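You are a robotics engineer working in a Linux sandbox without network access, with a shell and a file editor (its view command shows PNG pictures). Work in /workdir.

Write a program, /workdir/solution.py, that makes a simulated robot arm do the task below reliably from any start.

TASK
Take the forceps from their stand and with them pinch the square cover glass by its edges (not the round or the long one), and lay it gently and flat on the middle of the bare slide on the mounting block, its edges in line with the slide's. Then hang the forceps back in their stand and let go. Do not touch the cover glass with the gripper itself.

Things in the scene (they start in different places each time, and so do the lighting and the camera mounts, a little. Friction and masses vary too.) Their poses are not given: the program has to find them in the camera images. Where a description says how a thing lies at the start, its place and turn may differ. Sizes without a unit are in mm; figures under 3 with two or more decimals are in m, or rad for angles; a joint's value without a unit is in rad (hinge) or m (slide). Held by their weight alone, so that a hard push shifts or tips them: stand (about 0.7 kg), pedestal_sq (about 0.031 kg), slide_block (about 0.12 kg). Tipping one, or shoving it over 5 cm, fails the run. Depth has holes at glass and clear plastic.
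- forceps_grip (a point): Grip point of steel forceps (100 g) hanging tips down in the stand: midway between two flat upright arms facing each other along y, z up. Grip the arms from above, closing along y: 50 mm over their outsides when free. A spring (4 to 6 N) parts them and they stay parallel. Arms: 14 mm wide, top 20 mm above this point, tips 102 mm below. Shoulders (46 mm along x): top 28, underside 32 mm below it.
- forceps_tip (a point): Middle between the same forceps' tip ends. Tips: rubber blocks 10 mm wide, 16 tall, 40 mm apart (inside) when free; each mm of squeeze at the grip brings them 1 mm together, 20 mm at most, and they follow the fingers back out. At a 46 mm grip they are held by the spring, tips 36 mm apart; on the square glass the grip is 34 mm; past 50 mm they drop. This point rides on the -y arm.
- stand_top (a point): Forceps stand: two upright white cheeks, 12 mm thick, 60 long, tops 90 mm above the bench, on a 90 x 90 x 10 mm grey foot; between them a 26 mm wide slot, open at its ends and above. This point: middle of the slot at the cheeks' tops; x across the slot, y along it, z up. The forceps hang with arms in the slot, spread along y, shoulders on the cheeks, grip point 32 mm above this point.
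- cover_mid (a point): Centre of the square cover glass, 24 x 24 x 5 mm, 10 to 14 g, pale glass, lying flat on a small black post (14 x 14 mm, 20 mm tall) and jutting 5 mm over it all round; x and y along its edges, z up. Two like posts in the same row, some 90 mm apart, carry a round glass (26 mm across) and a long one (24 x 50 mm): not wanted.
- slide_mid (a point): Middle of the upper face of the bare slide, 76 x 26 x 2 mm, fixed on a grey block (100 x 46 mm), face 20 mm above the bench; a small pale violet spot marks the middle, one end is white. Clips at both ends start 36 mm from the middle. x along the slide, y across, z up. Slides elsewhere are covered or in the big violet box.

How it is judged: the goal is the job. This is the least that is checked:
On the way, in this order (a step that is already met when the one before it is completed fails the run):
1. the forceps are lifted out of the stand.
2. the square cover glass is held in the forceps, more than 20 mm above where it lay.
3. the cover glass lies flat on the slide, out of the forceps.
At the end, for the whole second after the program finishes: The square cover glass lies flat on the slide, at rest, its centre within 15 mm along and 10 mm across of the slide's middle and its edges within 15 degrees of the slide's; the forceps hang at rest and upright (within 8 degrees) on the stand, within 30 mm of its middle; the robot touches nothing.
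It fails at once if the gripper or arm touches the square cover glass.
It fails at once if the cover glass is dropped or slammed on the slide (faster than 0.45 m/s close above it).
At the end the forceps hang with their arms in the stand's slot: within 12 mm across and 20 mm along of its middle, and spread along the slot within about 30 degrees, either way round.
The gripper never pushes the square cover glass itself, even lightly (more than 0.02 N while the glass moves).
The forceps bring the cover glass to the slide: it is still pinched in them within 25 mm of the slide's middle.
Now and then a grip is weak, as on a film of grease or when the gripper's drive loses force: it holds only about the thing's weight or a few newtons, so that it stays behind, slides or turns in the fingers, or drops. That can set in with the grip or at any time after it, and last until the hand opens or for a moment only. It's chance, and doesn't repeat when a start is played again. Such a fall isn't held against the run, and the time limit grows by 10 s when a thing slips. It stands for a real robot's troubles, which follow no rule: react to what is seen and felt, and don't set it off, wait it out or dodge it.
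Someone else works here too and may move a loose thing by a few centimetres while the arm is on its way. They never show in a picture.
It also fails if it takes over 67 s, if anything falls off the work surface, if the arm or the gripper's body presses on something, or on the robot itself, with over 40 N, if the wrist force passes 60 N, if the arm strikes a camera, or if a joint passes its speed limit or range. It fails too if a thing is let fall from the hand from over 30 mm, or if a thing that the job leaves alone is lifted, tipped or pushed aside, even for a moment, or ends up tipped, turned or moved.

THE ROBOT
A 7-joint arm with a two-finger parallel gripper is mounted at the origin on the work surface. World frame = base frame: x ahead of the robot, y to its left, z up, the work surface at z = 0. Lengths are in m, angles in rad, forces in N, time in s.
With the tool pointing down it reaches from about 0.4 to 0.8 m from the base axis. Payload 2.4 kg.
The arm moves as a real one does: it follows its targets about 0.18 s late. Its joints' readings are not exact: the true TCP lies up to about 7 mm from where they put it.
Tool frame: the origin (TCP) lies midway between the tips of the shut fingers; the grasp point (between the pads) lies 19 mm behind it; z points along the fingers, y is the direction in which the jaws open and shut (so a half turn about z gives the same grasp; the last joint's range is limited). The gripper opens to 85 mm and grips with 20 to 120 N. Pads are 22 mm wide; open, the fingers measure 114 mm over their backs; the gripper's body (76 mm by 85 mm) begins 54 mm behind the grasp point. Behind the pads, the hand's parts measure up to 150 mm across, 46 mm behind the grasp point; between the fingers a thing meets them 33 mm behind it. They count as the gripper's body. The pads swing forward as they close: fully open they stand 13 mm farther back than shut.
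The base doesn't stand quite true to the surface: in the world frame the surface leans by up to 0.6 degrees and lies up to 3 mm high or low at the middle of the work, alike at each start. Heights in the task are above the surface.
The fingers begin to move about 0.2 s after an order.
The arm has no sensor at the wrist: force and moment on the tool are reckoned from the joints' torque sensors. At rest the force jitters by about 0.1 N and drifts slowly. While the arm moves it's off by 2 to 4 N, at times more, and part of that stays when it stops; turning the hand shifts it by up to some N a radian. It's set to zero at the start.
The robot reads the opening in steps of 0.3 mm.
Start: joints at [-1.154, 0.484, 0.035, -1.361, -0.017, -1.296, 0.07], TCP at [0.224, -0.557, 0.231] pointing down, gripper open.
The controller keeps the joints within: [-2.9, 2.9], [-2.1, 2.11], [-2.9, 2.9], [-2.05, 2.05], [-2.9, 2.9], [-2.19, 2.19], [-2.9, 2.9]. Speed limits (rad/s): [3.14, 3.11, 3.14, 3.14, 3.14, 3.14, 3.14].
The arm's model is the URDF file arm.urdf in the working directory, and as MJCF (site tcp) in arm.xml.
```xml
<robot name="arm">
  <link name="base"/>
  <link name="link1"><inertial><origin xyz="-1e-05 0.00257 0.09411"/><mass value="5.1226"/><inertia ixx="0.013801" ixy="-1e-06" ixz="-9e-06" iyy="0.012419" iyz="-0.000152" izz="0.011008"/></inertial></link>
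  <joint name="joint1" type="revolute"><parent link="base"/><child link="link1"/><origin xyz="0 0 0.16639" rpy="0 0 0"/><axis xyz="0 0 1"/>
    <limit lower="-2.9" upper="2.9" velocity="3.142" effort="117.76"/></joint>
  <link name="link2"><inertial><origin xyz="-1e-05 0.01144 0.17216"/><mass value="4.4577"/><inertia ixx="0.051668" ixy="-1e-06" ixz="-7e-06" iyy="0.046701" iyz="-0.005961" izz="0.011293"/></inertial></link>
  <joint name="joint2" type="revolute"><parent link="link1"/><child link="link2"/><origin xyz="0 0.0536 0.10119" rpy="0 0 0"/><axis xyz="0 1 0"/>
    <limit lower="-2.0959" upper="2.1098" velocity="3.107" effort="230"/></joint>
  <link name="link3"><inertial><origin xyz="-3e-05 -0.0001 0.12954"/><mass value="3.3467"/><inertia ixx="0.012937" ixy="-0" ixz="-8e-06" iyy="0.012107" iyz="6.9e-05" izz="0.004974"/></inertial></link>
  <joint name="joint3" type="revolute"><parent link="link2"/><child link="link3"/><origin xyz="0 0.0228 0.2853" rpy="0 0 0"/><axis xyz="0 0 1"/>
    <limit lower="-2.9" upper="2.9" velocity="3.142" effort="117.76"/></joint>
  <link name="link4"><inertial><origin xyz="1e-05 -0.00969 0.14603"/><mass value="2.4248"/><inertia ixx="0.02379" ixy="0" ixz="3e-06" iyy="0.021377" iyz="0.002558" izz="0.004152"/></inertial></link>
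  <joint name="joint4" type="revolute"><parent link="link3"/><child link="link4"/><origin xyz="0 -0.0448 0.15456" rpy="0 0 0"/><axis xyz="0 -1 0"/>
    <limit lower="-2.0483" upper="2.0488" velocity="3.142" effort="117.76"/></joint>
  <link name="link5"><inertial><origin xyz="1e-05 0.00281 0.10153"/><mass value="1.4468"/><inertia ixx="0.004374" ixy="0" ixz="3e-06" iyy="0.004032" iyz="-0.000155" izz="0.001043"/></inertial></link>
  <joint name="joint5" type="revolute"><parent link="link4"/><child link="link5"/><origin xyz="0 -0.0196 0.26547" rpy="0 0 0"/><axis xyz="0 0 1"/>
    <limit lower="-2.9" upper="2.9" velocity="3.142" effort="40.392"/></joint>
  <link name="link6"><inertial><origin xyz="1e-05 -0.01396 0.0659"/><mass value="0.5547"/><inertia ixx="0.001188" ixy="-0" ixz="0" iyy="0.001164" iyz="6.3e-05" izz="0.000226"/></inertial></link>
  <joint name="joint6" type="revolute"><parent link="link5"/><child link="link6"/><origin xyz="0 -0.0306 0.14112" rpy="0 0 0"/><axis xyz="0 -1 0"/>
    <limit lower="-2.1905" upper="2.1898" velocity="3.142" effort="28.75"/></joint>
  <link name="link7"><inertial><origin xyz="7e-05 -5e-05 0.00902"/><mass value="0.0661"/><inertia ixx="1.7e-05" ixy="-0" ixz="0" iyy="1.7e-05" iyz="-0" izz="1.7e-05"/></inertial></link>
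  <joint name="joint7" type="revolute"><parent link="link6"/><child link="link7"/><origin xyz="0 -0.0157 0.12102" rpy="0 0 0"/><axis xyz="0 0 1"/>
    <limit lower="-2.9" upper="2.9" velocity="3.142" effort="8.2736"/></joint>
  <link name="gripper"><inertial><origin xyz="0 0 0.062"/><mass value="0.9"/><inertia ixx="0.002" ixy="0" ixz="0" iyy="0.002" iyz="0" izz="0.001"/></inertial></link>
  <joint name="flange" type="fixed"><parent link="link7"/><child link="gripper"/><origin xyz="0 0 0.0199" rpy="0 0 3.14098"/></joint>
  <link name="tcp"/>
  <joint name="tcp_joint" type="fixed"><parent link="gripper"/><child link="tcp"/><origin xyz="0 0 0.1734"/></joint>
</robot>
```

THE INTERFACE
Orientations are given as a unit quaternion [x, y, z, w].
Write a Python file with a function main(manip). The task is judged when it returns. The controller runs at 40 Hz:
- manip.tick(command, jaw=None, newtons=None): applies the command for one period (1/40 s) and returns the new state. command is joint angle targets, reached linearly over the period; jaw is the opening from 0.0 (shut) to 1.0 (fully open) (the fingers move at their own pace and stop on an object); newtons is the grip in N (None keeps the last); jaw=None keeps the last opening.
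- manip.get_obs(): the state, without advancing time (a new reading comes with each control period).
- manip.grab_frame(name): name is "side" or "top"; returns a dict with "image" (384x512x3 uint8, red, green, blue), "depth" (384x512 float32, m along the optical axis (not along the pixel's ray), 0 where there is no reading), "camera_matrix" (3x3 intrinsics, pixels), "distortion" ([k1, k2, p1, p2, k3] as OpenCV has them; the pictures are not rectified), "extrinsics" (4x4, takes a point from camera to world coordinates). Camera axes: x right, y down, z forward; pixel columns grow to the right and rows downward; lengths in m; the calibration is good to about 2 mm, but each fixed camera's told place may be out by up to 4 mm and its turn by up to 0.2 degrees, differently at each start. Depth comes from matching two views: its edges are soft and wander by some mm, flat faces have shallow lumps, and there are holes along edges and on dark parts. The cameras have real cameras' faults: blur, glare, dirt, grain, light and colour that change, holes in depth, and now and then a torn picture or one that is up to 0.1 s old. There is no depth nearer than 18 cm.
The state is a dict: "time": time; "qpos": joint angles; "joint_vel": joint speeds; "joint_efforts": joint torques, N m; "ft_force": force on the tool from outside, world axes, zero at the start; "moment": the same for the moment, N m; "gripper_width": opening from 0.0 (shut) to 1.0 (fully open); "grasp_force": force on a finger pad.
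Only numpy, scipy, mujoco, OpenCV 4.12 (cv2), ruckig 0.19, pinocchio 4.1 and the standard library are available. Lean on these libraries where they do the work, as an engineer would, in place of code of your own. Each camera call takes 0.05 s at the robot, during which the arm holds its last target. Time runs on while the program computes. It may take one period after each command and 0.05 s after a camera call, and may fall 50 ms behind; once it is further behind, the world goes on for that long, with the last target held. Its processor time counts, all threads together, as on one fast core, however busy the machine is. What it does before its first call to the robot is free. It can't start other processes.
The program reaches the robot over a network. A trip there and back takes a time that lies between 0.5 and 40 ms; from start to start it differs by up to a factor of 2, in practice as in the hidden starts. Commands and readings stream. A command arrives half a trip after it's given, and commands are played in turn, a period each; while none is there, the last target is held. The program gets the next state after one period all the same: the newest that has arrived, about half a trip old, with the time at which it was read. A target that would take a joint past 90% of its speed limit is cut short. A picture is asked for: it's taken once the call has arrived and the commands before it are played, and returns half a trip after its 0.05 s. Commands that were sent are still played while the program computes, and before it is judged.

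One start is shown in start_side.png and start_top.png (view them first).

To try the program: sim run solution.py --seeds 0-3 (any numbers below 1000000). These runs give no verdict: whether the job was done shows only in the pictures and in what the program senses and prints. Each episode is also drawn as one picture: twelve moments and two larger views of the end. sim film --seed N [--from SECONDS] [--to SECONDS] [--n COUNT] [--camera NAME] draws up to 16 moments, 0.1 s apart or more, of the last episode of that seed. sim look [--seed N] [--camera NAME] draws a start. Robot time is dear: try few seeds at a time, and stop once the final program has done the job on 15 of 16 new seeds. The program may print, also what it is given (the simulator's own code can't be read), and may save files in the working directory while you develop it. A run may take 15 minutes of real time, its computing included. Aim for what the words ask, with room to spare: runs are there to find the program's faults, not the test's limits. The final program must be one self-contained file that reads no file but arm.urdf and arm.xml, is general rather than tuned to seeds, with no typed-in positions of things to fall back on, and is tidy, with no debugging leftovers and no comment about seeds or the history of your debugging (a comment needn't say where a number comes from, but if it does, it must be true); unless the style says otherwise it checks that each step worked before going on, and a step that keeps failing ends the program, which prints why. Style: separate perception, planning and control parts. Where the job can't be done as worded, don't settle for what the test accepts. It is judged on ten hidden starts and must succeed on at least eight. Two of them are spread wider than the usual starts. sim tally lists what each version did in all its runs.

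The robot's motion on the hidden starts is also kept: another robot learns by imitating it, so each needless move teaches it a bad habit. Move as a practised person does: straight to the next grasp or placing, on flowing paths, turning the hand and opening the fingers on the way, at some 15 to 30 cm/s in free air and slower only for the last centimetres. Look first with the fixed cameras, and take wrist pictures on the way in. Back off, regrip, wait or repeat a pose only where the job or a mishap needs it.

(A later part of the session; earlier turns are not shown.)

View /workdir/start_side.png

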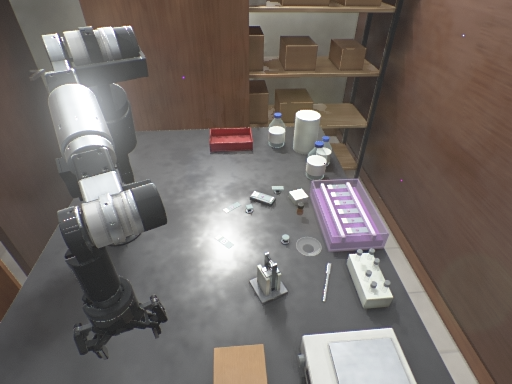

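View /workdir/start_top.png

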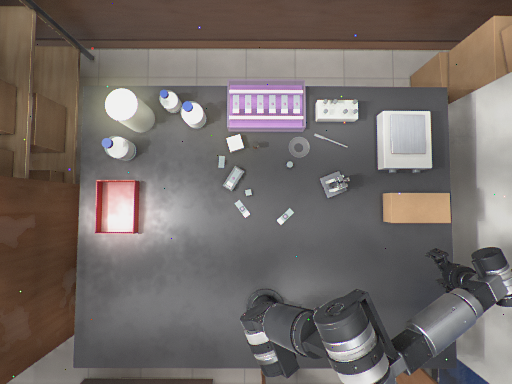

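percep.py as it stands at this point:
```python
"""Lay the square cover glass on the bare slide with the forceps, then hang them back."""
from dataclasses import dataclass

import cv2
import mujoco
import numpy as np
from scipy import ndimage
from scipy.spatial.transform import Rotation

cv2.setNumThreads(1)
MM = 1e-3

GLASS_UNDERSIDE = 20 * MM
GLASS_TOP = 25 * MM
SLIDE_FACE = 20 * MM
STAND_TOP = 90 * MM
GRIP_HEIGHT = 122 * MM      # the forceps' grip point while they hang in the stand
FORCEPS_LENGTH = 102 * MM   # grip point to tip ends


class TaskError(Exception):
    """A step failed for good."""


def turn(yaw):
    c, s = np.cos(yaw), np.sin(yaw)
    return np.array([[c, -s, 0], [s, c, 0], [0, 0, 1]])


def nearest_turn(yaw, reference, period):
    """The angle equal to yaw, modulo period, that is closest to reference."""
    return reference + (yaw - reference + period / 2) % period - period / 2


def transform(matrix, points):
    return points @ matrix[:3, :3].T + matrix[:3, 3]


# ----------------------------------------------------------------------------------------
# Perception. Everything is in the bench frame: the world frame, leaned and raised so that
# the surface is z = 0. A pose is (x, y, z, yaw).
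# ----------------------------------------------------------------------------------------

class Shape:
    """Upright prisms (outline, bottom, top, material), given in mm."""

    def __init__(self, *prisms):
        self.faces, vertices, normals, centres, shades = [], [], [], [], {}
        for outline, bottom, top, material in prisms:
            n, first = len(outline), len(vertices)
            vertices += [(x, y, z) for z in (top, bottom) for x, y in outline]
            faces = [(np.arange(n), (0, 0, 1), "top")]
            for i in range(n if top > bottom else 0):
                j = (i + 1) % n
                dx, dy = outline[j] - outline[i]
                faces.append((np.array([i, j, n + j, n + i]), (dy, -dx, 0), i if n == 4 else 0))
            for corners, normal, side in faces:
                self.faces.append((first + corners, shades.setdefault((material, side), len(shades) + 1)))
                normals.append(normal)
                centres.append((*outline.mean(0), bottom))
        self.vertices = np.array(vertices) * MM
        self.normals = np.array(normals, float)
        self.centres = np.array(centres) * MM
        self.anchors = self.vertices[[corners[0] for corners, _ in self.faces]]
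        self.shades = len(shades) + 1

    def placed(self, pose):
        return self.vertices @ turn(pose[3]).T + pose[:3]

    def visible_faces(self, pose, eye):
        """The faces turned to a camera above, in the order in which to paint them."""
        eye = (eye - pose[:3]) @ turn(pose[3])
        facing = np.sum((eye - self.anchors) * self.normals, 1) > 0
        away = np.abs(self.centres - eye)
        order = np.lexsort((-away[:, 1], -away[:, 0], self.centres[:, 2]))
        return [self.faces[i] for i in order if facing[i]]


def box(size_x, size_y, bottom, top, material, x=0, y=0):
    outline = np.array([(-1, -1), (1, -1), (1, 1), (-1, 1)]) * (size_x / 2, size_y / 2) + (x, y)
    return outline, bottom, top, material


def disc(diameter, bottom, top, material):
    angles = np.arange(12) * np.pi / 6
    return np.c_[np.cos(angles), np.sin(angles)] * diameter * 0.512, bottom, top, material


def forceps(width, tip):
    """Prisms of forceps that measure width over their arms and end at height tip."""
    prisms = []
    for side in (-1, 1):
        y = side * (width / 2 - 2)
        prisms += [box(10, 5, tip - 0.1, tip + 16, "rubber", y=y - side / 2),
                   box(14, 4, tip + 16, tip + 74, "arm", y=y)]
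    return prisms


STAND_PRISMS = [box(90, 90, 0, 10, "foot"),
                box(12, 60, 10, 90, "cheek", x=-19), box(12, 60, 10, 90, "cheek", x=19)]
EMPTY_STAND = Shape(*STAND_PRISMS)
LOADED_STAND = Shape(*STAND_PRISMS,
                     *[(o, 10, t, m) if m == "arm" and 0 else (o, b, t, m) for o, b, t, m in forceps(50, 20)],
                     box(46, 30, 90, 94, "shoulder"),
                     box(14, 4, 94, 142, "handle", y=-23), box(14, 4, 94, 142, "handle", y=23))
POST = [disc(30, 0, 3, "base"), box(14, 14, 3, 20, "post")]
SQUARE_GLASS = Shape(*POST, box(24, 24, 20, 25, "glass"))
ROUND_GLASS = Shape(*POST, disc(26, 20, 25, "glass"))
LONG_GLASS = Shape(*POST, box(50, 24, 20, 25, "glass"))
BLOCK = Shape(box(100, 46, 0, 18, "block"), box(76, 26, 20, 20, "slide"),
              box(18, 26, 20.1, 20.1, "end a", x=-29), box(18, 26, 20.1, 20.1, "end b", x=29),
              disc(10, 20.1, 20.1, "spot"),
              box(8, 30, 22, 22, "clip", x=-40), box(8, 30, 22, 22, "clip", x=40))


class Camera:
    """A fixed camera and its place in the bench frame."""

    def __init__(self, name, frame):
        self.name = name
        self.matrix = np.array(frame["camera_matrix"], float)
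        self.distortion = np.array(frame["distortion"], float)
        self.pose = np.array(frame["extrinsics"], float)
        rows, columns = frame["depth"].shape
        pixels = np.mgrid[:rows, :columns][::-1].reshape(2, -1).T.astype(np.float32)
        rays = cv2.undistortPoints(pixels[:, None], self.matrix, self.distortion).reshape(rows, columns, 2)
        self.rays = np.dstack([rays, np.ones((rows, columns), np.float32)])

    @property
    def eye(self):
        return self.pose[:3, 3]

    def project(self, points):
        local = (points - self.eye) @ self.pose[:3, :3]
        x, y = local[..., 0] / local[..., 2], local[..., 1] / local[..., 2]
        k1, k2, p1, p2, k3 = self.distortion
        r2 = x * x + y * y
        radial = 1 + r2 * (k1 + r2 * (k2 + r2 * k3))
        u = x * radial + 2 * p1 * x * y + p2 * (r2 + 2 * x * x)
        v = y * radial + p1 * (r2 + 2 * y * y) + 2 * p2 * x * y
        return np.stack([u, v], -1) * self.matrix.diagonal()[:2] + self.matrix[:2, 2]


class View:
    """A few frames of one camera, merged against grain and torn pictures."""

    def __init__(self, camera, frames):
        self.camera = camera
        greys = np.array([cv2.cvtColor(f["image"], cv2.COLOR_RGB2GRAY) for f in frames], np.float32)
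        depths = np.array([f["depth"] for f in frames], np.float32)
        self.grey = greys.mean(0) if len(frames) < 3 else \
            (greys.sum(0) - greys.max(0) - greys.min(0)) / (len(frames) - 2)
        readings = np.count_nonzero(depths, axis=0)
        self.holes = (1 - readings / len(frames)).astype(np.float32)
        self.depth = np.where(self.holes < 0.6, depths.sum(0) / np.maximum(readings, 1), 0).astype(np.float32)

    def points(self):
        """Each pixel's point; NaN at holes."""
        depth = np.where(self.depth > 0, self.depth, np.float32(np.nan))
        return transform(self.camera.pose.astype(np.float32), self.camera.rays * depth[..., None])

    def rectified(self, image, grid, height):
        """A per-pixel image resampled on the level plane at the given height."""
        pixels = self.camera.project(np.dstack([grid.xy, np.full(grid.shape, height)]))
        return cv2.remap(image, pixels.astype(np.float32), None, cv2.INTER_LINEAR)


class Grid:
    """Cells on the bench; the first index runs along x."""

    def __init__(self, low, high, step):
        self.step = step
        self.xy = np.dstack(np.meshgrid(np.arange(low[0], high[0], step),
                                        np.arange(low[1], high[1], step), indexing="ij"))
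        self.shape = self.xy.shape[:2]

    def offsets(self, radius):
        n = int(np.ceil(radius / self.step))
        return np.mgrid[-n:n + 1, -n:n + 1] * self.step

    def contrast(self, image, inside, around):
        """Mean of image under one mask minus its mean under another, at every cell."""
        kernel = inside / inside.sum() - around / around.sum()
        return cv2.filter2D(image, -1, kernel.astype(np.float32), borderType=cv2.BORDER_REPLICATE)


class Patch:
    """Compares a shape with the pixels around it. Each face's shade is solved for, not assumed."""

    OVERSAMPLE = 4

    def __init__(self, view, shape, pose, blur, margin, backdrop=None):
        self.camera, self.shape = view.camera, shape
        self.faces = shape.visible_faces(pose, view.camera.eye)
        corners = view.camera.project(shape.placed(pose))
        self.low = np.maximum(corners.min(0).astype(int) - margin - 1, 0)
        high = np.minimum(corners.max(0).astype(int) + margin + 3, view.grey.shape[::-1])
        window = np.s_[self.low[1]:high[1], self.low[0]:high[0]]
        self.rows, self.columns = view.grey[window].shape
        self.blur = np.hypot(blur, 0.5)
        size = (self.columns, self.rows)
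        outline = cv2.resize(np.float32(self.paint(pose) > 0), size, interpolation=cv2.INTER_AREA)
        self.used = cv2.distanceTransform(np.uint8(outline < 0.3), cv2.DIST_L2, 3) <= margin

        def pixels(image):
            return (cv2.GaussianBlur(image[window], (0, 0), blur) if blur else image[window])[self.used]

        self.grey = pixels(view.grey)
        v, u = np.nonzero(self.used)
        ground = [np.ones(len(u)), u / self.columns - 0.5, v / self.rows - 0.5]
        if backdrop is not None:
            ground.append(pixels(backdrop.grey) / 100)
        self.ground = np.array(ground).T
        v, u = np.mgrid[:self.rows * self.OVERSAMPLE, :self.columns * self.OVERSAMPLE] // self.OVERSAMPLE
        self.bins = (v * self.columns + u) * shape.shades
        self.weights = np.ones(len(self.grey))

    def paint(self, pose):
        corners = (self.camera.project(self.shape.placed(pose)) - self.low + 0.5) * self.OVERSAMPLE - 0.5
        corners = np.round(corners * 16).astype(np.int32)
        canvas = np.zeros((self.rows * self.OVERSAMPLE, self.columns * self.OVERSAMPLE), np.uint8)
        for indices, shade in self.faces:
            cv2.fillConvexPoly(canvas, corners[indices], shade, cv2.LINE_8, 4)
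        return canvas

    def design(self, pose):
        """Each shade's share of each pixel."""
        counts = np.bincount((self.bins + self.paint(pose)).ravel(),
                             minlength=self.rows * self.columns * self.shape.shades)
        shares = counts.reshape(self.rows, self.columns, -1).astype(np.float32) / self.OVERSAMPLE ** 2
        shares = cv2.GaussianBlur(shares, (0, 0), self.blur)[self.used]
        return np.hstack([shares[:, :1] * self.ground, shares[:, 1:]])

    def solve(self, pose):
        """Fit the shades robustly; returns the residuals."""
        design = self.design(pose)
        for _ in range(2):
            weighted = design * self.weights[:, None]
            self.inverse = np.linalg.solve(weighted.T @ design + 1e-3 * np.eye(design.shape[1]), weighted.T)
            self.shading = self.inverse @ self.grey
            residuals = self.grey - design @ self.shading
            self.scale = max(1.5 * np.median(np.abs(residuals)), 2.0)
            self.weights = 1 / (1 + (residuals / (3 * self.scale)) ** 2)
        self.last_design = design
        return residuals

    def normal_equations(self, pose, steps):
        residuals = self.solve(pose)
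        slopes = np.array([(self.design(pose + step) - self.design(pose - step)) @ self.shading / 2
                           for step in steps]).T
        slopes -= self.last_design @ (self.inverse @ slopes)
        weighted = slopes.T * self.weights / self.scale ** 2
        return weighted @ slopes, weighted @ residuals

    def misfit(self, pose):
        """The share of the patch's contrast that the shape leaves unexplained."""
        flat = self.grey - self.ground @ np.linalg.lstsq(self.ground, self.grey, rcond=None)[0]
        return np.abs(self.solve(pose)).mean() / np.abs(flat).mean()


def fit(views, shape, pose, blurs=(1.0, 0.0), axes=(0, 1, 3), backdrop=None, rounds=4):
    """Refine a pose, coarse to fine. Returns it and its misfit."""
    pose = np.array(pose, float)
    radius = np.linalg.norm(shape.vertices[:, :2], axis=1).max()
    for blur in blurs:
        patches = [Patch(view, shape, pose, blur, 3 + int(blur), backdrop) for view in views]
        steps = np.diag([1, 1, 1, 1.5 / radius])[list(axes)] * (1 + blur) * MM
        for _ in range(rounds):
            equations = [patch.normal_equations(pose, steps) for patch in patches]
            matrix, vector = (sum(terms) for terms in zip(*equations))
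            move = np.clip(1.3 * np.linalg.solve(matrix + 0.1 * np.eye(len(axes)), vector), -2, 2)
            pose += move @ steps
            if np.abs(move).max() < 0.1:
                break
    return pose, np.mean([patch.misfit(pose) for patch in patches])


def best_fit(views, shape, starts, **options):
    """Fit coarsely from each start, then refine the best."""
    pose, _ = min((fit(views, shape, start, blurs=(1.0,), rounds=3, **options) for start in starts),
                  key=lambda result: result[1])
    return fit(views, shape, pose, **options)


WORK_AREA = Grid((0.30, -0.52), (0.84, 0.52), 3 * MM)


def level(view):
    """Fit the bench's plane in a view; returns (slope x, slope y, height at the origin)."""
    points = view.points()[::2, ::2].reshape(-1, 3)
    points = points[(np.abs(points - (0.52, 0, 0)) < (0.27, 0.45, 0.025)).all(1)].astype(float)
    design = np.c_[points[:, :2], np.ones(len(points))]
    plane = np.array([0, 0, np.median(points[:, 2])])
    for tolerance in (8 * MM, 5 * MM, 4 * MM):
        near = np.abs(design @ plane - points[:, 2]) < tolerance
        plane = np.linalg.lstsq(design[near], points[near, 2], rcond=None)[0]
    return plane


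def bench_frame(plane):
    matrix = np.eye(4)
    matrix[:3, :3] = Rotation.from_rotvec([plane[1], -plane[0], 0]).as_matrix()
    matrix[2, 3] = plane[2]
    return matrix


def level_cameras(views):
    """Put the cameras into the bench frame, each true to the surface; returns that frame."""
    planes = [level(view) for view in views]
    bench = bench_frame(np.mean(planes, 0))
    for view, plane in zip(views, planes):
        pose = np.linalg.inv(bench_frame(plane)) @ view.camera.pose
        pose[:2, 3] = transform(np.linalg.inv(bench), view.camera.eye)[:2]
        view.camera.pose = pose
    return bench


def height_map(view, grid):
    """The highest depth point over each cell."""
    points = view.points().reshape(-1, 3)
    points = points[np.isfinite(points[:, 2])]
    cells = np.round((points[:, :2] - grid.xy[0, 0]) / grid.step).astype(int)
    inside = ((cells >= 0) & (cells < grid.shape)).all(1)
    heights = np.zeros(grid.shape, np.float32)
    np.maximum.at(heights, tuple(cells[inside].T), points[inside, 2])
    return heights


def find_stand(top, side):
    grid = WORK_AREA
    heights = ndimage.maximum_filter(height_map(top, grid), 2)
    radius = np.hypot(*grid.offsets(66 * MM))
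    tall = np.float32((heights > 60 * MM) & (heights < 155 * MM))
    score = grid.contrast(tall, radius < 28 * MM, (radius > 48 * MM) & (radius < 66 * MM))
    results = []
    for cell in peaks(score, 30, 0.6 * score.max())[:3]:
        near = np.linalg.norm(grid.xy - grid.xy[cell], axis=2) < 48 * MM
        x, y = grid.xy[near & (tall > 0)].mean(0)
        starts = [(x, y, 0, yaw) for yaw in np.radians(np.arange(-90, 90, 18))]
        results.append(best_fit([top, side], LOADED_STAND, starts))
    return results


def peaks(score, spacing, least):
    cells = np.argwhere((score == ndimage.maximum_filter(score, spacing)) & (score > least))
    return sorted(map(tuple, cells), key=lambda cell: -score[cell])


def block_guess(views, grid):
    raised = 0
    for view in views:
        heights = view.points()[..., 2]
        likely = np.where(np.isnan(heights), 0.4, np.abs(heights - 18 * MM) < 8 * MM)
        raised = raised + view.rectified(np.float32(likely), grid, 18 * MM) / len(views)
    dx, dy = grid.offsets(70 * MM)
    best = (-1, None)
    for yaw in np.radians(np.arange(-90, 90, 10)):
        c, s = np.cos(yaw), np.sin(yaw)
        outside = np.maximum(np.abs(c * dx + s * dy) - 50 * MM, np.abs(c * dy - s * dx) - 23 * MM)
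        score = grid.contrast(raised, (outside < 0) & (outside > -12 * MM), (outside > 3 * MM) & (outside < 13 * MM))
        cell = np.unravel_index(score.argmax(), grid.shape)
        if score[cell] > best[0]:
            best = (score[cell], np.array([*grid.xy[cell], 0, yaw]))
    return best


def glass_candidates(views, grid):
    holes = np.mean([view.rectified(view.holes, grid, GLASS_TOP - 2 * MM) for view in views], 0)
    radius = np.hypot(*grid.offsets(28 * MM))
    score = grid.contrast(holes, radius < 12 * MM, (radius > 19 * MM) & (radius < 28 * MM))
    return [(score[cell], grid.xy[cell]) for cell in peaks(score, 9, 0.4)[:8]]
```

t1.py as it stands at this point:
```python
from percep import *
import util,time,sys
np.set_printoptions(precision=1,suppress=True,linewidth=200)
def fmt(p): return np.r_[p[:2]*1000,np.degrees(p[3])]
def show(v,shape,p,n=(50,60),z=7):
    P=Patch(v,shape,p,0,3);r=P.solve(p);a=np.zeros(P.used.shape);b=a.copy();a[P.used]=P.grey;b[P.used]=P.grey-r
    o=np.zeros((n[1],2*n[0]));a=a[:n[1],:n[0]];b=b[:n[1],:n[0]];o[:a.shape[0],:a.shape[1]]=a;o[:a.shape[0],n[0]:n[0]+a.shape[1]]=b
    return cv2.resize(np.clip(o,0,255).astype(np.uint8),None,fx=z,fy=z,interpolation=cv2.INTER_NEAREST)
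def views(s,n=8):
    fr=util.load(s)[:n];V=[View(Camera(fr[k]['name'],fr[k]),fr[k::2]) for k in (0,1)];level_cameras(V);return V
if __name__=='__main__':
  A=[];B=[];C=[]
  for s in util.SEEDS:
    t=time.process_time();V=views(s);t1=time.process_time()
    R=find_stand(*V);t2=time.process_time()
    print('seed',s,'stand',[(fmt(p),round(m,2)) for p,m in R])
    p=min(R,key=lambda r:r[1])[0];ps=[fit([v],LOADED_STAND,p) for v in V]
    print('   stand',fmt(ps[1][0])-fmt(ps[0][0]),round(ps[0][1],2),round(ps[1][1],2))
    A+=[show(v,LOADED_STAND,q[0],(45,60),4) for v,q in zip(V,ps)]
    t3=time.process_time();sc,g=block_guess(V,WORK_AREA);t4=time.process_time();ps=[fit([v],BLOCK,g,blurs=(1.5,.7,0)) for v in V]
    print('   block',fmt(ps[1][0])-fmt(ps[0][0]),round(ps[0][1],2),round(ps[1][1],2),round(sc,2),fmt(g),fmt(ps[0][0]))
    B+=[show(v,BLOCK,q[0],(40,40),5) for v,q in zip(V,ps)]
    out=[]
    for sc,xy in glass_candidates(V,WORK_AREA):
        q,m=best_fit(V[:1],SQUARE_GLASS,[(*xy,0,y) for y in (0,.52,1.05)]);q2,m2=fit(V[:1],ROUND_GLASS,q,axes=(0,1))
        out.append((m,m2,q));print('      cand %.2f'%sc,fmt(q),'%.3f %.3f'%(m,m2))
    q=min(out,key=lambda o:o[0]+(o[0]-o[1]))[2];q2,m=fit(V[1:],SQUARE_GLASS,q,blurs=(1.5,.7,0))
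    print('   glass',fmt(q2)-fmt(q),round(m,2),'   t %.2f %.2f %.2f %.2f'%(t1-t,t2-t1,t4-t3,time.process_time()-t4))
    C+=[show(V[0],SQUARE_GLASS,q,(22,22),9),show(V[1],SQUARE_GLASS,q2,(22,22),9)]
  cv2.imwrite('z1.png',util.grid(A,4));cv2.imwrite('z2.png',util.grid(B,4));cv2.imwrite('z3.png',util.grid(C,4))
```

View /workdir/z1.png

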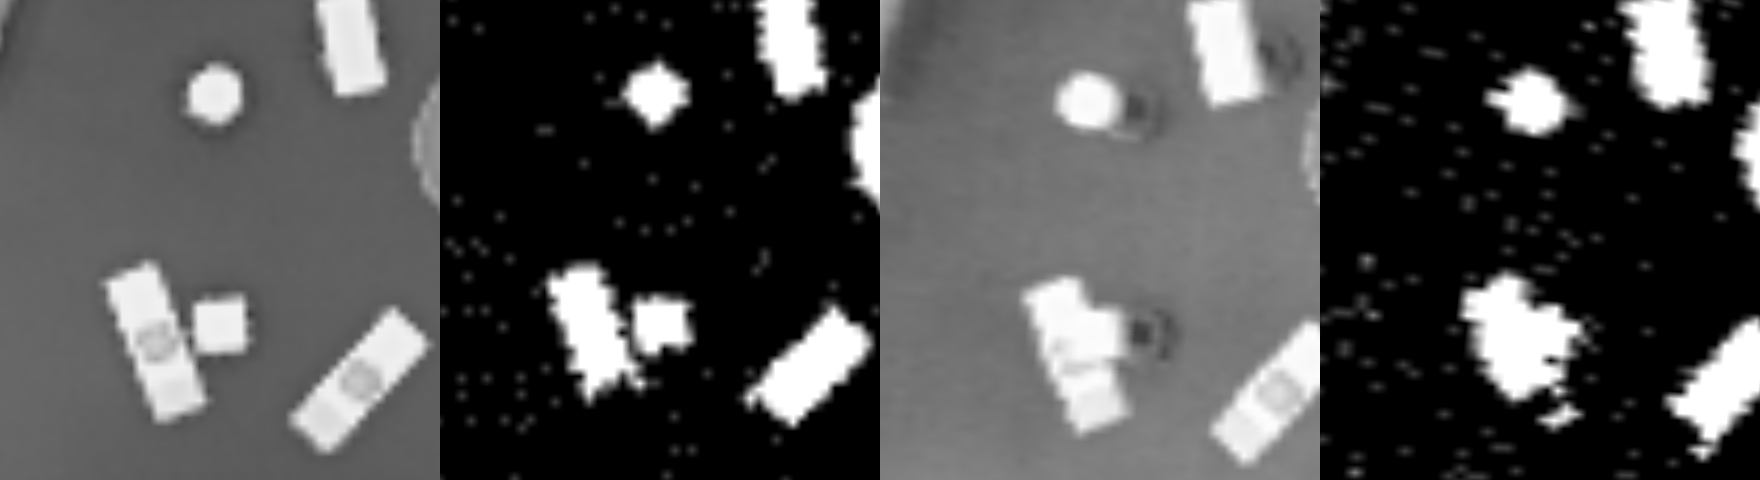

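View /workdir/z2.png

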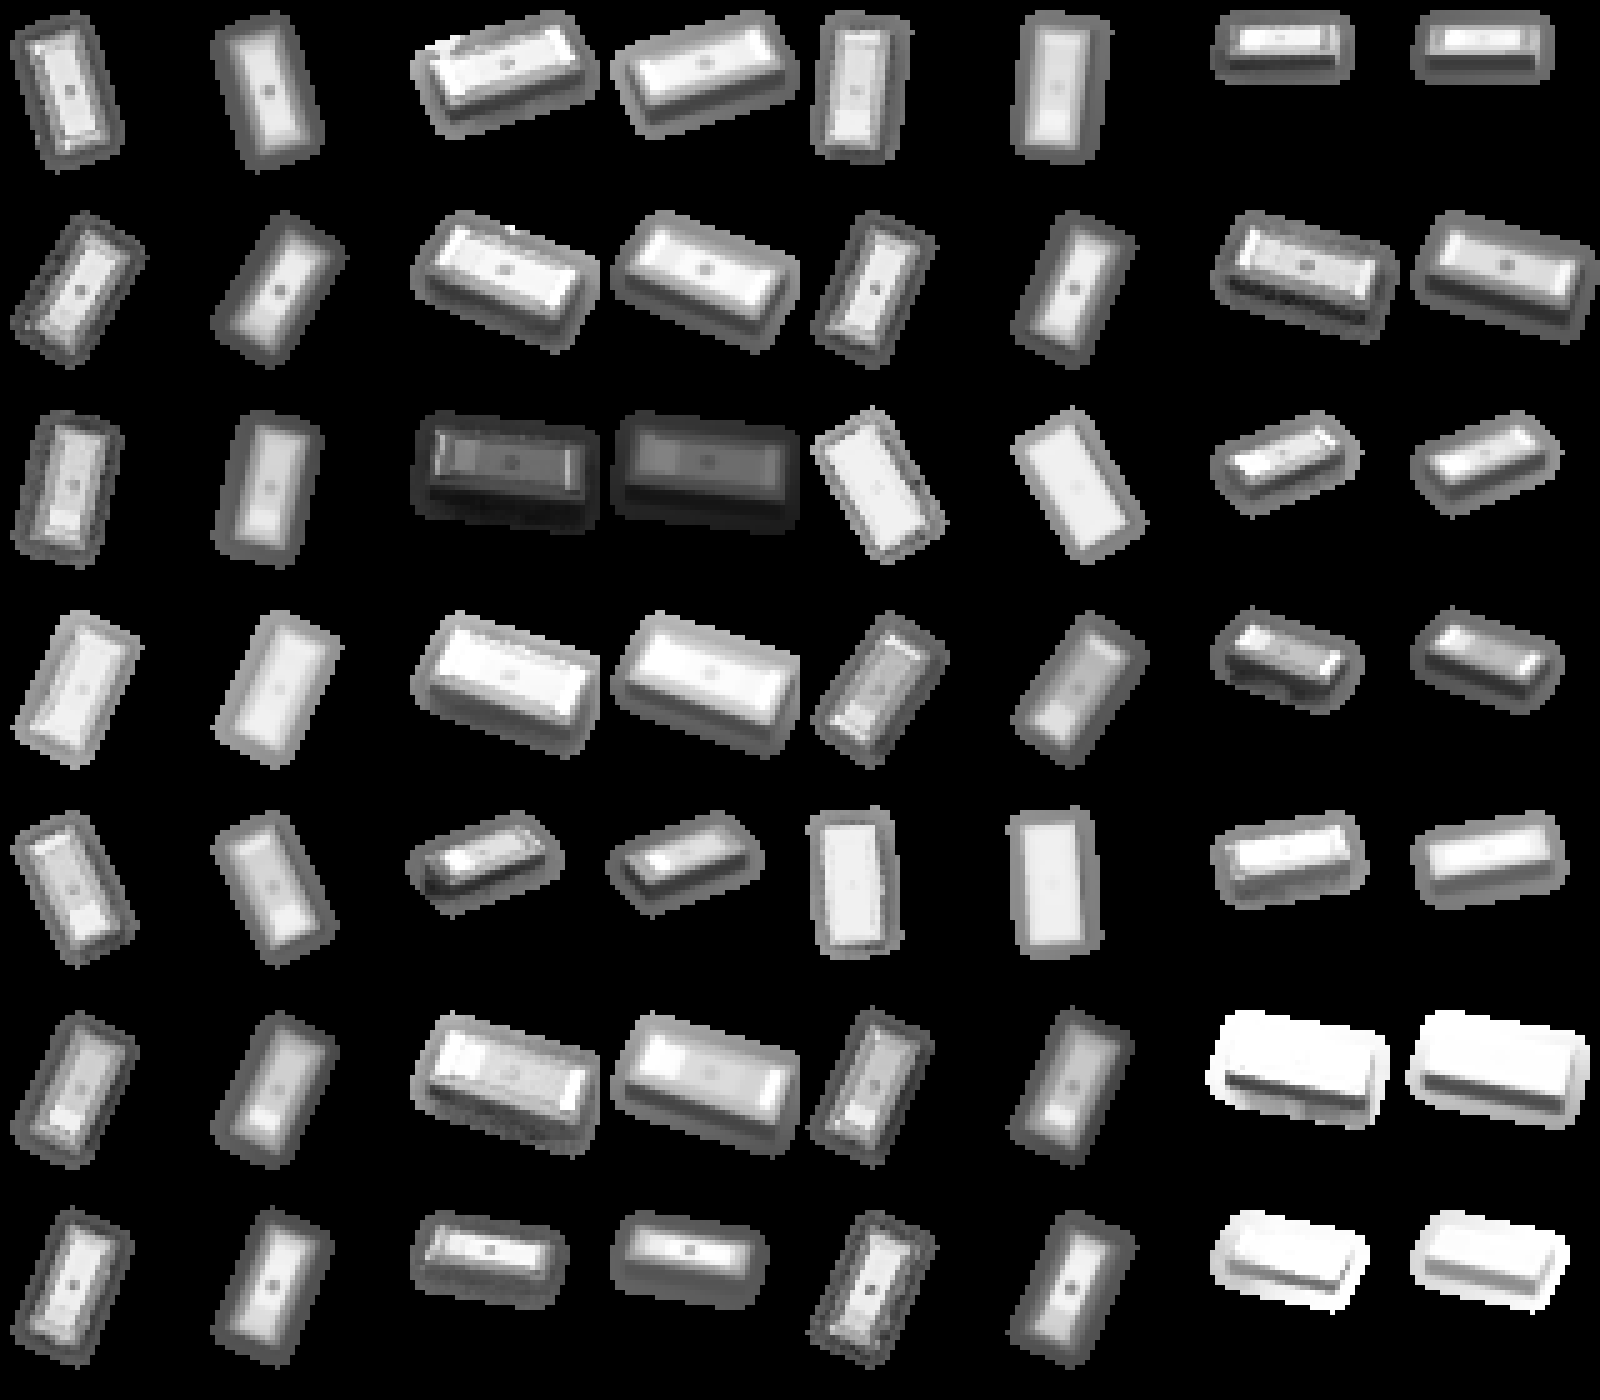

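```bash
cd /workdir; python3 - <<'E'
s=open('percep.py').read()
s=s[:s.index('def find_stand')]
s=s.replace("np.hypot(blur, 0.5)","np.hypot(blur, 0.4)")
s=s.replace('*[(o, 10, t, m) if m == "arm" and 0 else (o, b, t, m) for o, b, t, m in forceps(50, 20)]','*forceps(50, 20)')
s=s.replace("backdrop=None, rounds=4):","backdrop=None, rounds=4, margin=3):").replace("3 + int(blur)","margin + int(blur)")
s=s.replace('''SQUARE_GLASS = Shape(*POST, box(24, 24, 20, 25, "glass"))
ROUND_GLASS = Shape(*POST, disc(26, 20, 25, "glass"))
LONG_GLASS = Shape(*POST, box(50, 24, 20, 25, "glass"))
''','''GLASS_ON_POST = Shape(*POST, box(24, 24, 20, 25, "glass"))
SQUARE_FACE = Shape(box(24.5, 24.5, 24, 24, "glass"))
ROUND_FACE = Shape(disc(26.5, 24, 24, "glass"))
''')
s=s.replace("Grid((0.30, -0.52), (0.84, 0.52), 3 * MM)","Grid((0.28, -0.56), (0.86, 0.56), 4 * MM)")
s+='''def peaks(score, spacing, least):
    cells = np.argwhere((score == ndimage.maximum_filter(score, spacing)) & (score > least))
    return sorted(map(tuple, cells), key=lambda cell: -score[cell])


def match_rectangle(image, grid, size, band, yaws):
    """Where a rectangle's rim stands out most from its surroundings: (contrast, pose)."""
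    dx, dy = grid.offsets(np.hypot(*size) / 2 + band)
    results = []
    for yaw in yaws:
        c, s = np.cos(yaw), np.sin(yaw)
        outside = np.maximum(np.abs(c * dx + s * dy) - size[0] / 2, np.abs(c * dy - s * dx) - size[1] / 2)
        score = grid.contrast(image, (outside < 0) & (outside > -band), (outside > 0) & (outside < band))
        cell = np.unravel_index(score.argmax(), grid.shape)
        results.append((score[cell], np.array([*grid.xy[cell], 0, yaw])))
    return max(results, key=lambda result: result[0])


def find_stand(top, side):
    """The stand is a tall, lone thing of its size; its square foot gives its turn."""
    grid = WORK_AREA
    heights = ndimage.maximum_filter(height_map(top, grid), 2)
    radius = np.hypot(*grid.offsets(66 * MM))
    tall = np.float32((heights > 60 * MM) & (heights < 155 * MM))
    score = grid.contrast(tall, radius < 28 * MM, (radius > 48 * MM) & (radius < 66 * MM))
    score *= ndimage.maximum_filter(heights, 15) > 105 * MM
    cell = np.unravel_index(score.argmax(), grid.shape)
    if score[cell] < 0.4:
        raise TaskError("the stand with the forceps is not in sight")
    near = Grid(grid.xy[cell] - 80 * MM, grid.xy[cell] + 80 * MM, 2 * MM)
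    image = top.rectified(top.grey, near, 10 * MM)
    image = np.minimum(image, np.percentile(image, 80))
    _, pose = match_rectangle(image, near, (90 * MM, 90 * MM), 7 * MM, np.radians(np.arange(-45, 45, 5)))
    return min((fit([top, side], LOADED_STAND, pose + (0, 0, 0, yaw), blurs=(0.7,)) for yaw in (0, np.pi / 2)),
               key=lambda result: result[1])[0]


def guess_block(views, grid):
    """The block is a rim of its size and height in the depth; the slide on it gives holes."""
    raised = 0
    for view in views:
        heights = view.points()[..., 2]
        likely = np.where(np.isnan(heights), 0.4, np.abs(heights - 18 * MM) < 8 * MM)
        raised = raised + view.rectified(np.float32(likely), grid, 18 * MM) / len(views)
    contrast, pose = match_rectangle(raised, grid, (104 * MM, 50 * MM), 13 * MM, np.radians(np.arange(-90, 90, 12)))
    if contrast < 0.3:
        raise TaskError("the mounting block is not in sight")
    return pose


def find_glass(top, side, block):
    """Small holes in the depth are glass; of those, take the one that looks square from above."""
    grid = WORK_AREA
    radius = np.hypot(*grid.offsets(24 * MM))
    score = grid.contrast(top.rectified(top.holes, grid, GLASS_TOP), radius < 11 * MM, np.abs(radius - 20 * MM) < 4 * MM)
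    score *= np.linalg.norm(grid.xy - block[:2], axis=2) > 36 * MM
    squares = []
    for cell in peaks(score, 5, 0.45)[:6]:
        starts = [(*grid.xy[cell], 0, yaw) for yaw in np.radians([0, 30, 60])]
        pose, misfit = best_fit([top], SQUARE_FACE, starts, margin=2)
        _, misfit_round = fit([top], ROUND_FACE, pose, blurs=(0,), axes=(0, 1), margin=2)
        print('      cand %.2f'%score[cell],np.round(pose[:2]*1000,1),round(np.degrees(pose[3]),1),'%.3f %.3f'%(misfit,misfit_round))
        if misfit < min(misfit_round, 0.5):
            squares.append((2 * misfit - misfit_round, pose))
    if not squares:
        raise TaskError("the square cover glass is not in sight")
    return min(squares, key=lambda square: square[0])[1]
'''
open('percep.py','w').write(s)
s=open('t1.py').read()
s=s[:s.index("if __name__")]+'''if __name__=='__main__':
  A=[]
  for s in util.SEEDS:
    t=time.process_time();V=views(s);t1=time.process_time()
    p=find_stand(*V);t2=time.process_time()
    ps=[fit([v],LOADED_STAND,p) for v in V]
    print('seed',s,'stand',fmt(p),fmt(ps[1][0])-fmt(ps[0][0]),round(ps[0][1],2),round(ps[1][1],2))
    A+=[show(v,LOADED_STAND,q[0],(45,60),4) for v,q in zip(V,ps)]
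    t3=time.process_time();g=guess_block(V,WORK_AREA);ps=[fit([v],BLOCK,g,blurs=(1.5,.7,0)) for v in V];t4=time.process_time()
    print('   block',fmt(ps[1][0])-fmt(ps[0][0]),round(ps[0][1],2),round(ps[1][1],2),fmt(g),fmt(ps[0][0]))
    q=find_glass(*V,g);q2,m=fit(V[1:],GLASS_ON_POST,q,blurs=(1.5,.7,0))
    print('   glass',fmt(q2)-fmt(q),round(m,2),'   t %.2f %.2f %.2f %.2f'%(t1-t,t2-t1,t4-t3,time.process_time()-t4))
  cv2.imwrite('z1.png',util.grid(A,4))
'''
open('t1.py','w').write(s)
E
OPENBLAS_NUM_THREADS=1 python3 t1.py
```

View /workdir/z1.png

```text
seed 0 stand [427.5 305.3 -23.5] [-1.2 -3.1  3.6] 0.41 0.7
   block [-2.2 -4.6  0.3] 0.17 0.24 [ 480. -120.   18.] [ 480.5 -115.7   15.1]
      cand 0.94 [489.7 -27.9] 55.7 0.239 0.113
      cand 0.89 [596.4 -57.2] -7.5 0.103 0.246
      cand 0.75 [579.1  86.9] 92.0 0.545 0.565
      cand 0.73 [603.2  86.6] -0.8 0.485 0.507
      cand 0.70 [ 833.4 -128.4] 0.2 0.362 0.433
      cand 0.70 [409.7  87.2] 36.8 0.344 0.410
   glass [-1.7 -4.4  2.8] 0.17    t 0.09 0.26 0.29 0.21
seed 1 stand [ 493.  -191.2   23.5] [ 0.3  1.5 -0.2] 0.53 0.72
   block [ 4.5 -4.4 -3. ] 0.17 0.18 [436. 368.  -6.] [435.1 371.8  -6.4]
      cand 0.92 [607.6  19.3] 47.9 0.278 0.172
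      cand 0.82 [625.8 132.7] -1.0 0.155 0.255
      cand 0.70 [512.1 -69. ] 20.7 0.480 0.504
      cand 0.68 [364.8  76. ] 38.1 0.266 0.325
      cand 0.66 [828.9  30.1] 88.5 0.356 0.422
      cand 0.66 [433.7 -44.1] 31.2 0.296 0.390
   glass [ 4.4 -4.2  3.4] 0.44    t 0.09 0.28 0.29 0.22
seed 2 stand [497.4 162.2 -21.4] [-4.3  2.6  3. ] 0.38 0.57
   block [-3.8  0.6 -0.4] 0.17 0.21 [ 412. -180.  -30.] [ 416.4 -176.6  -30.7]
      cand 0.91 [618.   8.] 77.0 0.223 0.133
      cand 0.82 [676.6 170.6] 23.0 0.146 0.253
      cand 0.70 [597.2 -58.5] 12.9 0.448 0.485
      cand 0.70 [ 429.8 -112.5] 23.6 0.342 0.391
      cand 0.68 [838.1 -25.1] 0.8 0.424 0.454
      cand 0.68 [430.3  80.9] 19.9 0.359 0.428
   glass [-4.1  1.5 88.4] 0.25    t 0.08 0.26 0.30 0.21
seed 4 stand [609.4 142.6 -21.2] [3.4 1.8 1.7] 0.39 0.58
   block [ 2.8 -0.   0.6] 0.15 0.18 [ 528. -184.  -18.] [ 525.5 -183.4  -23. ]
      cand 0.92 [558.9  64.2] -0.9 0.211 0.110
      cand 0.92 [ 561.3 -120.8] 39.0 0.137 0.236
      cand 0.69 [546.1 -28.2] 10.8 0.481 0.558
      cand 0.69 [466.1  39.7] 13.7 0.356 0.431
      cand 0.69 [828.  -77.6] 88.3 0.426 0.444
      cand 0.68 [571.2 -22.6] 13.1 0.459 0.554
   glass [2.4 0.6 3.9] 0.19    t 0.09 0.29 0.29 0.24
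seed 6 stand [450.2 300.3  -5.7] [ 2.6  0.5 -1.1] 0.58 0.52
   block [1.2 0.3 0.1] 0.17 0.23 [ 548. -256.   -6.] [ 546.3 -255.3  -12. ]
      cand 0.95 [626.6  17.5] 7.8 0.241 0.134
      cand 0.89 [415.8 144.2] -6.1 0.169 0.265
      cand 0.69 [464.8 -88.6] 38.6 0.307 0.386
      cand 0.69 [425.9  82.3] 39.2 0.270 0.382
      cand 0.68 [829.8 -25.6] 90.5 0.388 0.405
      cand 0.67 [464.3 112.7] 39.0 0.325 0.398
   glass [3.6 2.2 2.3] 0.16    t 0.08 0.25 0.30 0.21
seed 9 stand [ 555.5 -261.3   12.8] [-6.3  1.5 -2.5] 0.49 0.63
   block [-7.3  2.3 -1.1] 0.18 0.2 [480. 284.  30.] [484.5 286.3  28.5]
      cand 0.93 [542.   81.2] 3.4 0.276 0.179
      cand 0.89 [656.6  55.9] 1.7 0.188 0.278
      cand 0.75 [602.8 -61.9] 22.5 0.501 0.512
      cand 0.71 [578.5 -72.9] 25.2 0.493 0.554
      cand 0.67 [429.9 -36.4] 41.0 0.443 0.512
      cand 0.67 [837.6  28.2] 1.6 0.526 0.538
   glass [ -7.9   1.9 -16.4] 0.56    t 0.09 0.29 0.31 0.27
seed 11 stand [459.7 293.4 -22.6] [ 3.  -6.6  4.3] 0.51 0.68
   block [ 3.7 -6.1 -0. ] 0.22 0.21 [ 428. -256.  -30.] [ 425.6 -248.   -25.4]
      cand 0.94 [505.1 -77.5] 42.3 0.198 0.142
      cand 0.87 [478.4 -15.8] 11.6 0.139 0.244
      cand 0.73 [557.2 -42. ] -6.4 0.459 0.517
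      cand 0.70 [451.1  98.7] 42.0 0.466 0.481
      cand 0.69 [413.1  66.6] 39.9 0.373 0.382
      cand 0.68 [584.2 -46. ] -4.0 0.529 0.532
   glass [ 3.6 -5.8 -8.1] 0.33    t 0.14 0.26 0.31 0.23
seed 13 stand [570.  -99.4 -13.7] [ 1.1 -3.3 -0.2] 0.5 0.57
   block [-0.6 -4.1 -1.1] 0.21 0.23 [516. 228. -30.] [515.6 231.9 -34.2]
      cand 0.92 [569.6  74.2] 27.4 0.254 0.148
      cand 0.88 [529.7 120.4] -12.2 0.190 0.241
      cand 0.71 [830.3  79.1] -1.9 0.394 0.406
      cand 0.71 [ 455.7 -100.3] -10.6 0.526 0.571
      cand 0.70 [830.4  27.7] 89.5 0.409 0.380
      cand 0.70 [ 479.7 -104. ] -12.6 0.509 0.565
   glass [ 0.1 -3.2 -2.2] 0.28    t 0.17 0.27 0.30 0.23
seed 16 stand [ 494.3 -406.1   -8.7] [ 2.4  1.2 -0.1] 0.48 0.64
   block [-3.1 -0.5 -0.6] 0.2 0.24 [572. 244.  30.] [574.5 246.7  24. ]
      cand 0.95 [592.9  17.1] 33.4 0.328 0.199
      cand 0.86 [617.2 -51.1] 100.2 0.180 0.267
      cand 0.72 [540.5  56.6] 7.1 0.520 0.523
      cand 0.70 [515.6  54.2] 2.4 0.544 0.566
      cand 0.68 [421.7  32.2] 20.7 0.296 0.402
      cand 0.67 [445.5 -80.4] 23.4 0.291 0.369
   glass [-1.2  0.6 -3.5] 0.27    t 0.19 0.30 0.30 0.22
seed 18 stand [ 487.5 -307.6  -21.7] [-0.3 -1.3 -0. ] 0.3 0.44
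   block [-3.2 -0.5  0.6] 0.15 0.18 [388. 184.   6.] [388.  186.2   5.3]
      cand 0.93 [627.1  30. ] 40.5 0.215 0.203
      cand 0.87 [536.3  59.7] 94.6 0.193 0.308
      cand 0.72 [546.5 -68.5] 83.7 0.490 0.489
      cand 0.69 [520.1 -63.7] -12.3 0.545 0.551
      cand 0.69 [450.5 -67.5] 53.4 0.441 0.474
      cand 0.69 [446.2  96. ] 35.2 0.498 0.521
   glass [-1.5  0.2 -6.9] 0.21    t 0.17 0.27 0.29 0.22
seed 21 stand [571.8 144.5 -19.2] [-3.8 -4.6  3.5] 0.61 0.63
   block [-2.5 -2.3 -0.4] 0.16 0.24 [ 544. -244.  -30.] [ 546.4 -241.9  -26.7]
      cand 0.93 [583.4 -98.3] 74.4 0.237 0.165
      cand 0.89 [652.7  60.2] 62.1 0.131 0.227
      cand 0.72 [486.7  80.3] -8.4 0.482 0.536
      cand 0.71 [433.3  13.8] 24.2 0.290 0.353
      cand 0.69 [511.   75.1] 78.6 0.512 0.547
      cand 0.68 [833.6  79.3] 87.3 0.484 0.519
   glass [-3.  -1.2  5.2] 0.33    t 0.16 0.26 0.31 0.23
seed 26 stand [445.4 280.9  10.6] [-3.   1.9 -0.8] 0.64 0.68
   block [ 1.5 -0.2  0.2] 0.17 0.33 [ 564. -128.  -18.] [ 561.8 -124.8  -23.1]
      cand 0.92 [560.8 -24.4] -16.2 0.256 0.135
      cand 0.85 [583.5 101.3] 20.9 0.173 0.221
      cand 0.70 [827.8  24.4] 1.2 0.311 0.391
      cand 0.70 [ 813.3 -149.4] 57.2 0.797 0.841
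      cand 0.69 [828.3 -27.3] 87.5 0.340 0.400
      cand 0.69 [ 474.  -174.3] 71.9 0.480 0.531
   glass [ -2.9   3.3 -14.8] 0.36    t 0.22 0.23 0.31 0.22
seed 27 stand [ 661.  -191.8   -8.8] [-2.8  1.1  1. ] 0.38 0.42
   block [-3.2  4.4 -0.7] 0.15 0.15 [632. 116. -18.] [632.7 115.1 -20.2]
      cand 0.93 [573.2  -7.6] -4.7 0.202 0.133
      cand 0.82 [456.7 -10.5] 4.5 0.183 0.268
      cand 0.68 [833.6  75.7] 90.0 0.445 0.517
      cand 0.68 [611.6 -73.5] 15.6 0.468 0.552
      cand 0.68 [446.9 -96.9] 45.5 0.394 0.462
      cand 0.68 [586.2 -78.2] 14.1 0.443 0.509
   glass [-1.7 18.7 53.5] 0.65    t 0.10 0.28 0.29 0.22
seed 31 stand [ 641.3 -228.2   -1.6] [-4.  -2.7 -1. ] 0.38 0.51
   block [-8.7 -1.  -0.4] 0.2 0.41 [436. 184. -18.] [441.4 187.9 -21.7]
      cand 0.94 [576.3  92.7] 51.9 0.191 0.104
      cand 0.86 [ 530.9 -149. ] -10.7 0.150 0.255
      cand 0.73 [537.6 -16. ] 8.5 0.482 0.530
      cand 0.71 [384.7 -34.6] 46.0 0.379 0.442
      cand 0.71 [418.6 -67.5] 45.3 0.348 0.439
      cand 0.69 [512.  -19.2] 1.5 0.462 0.511
   glass [-6.2 -0.8  2.8] 0.36    t 0.20 0.26 0.31 0.23
```

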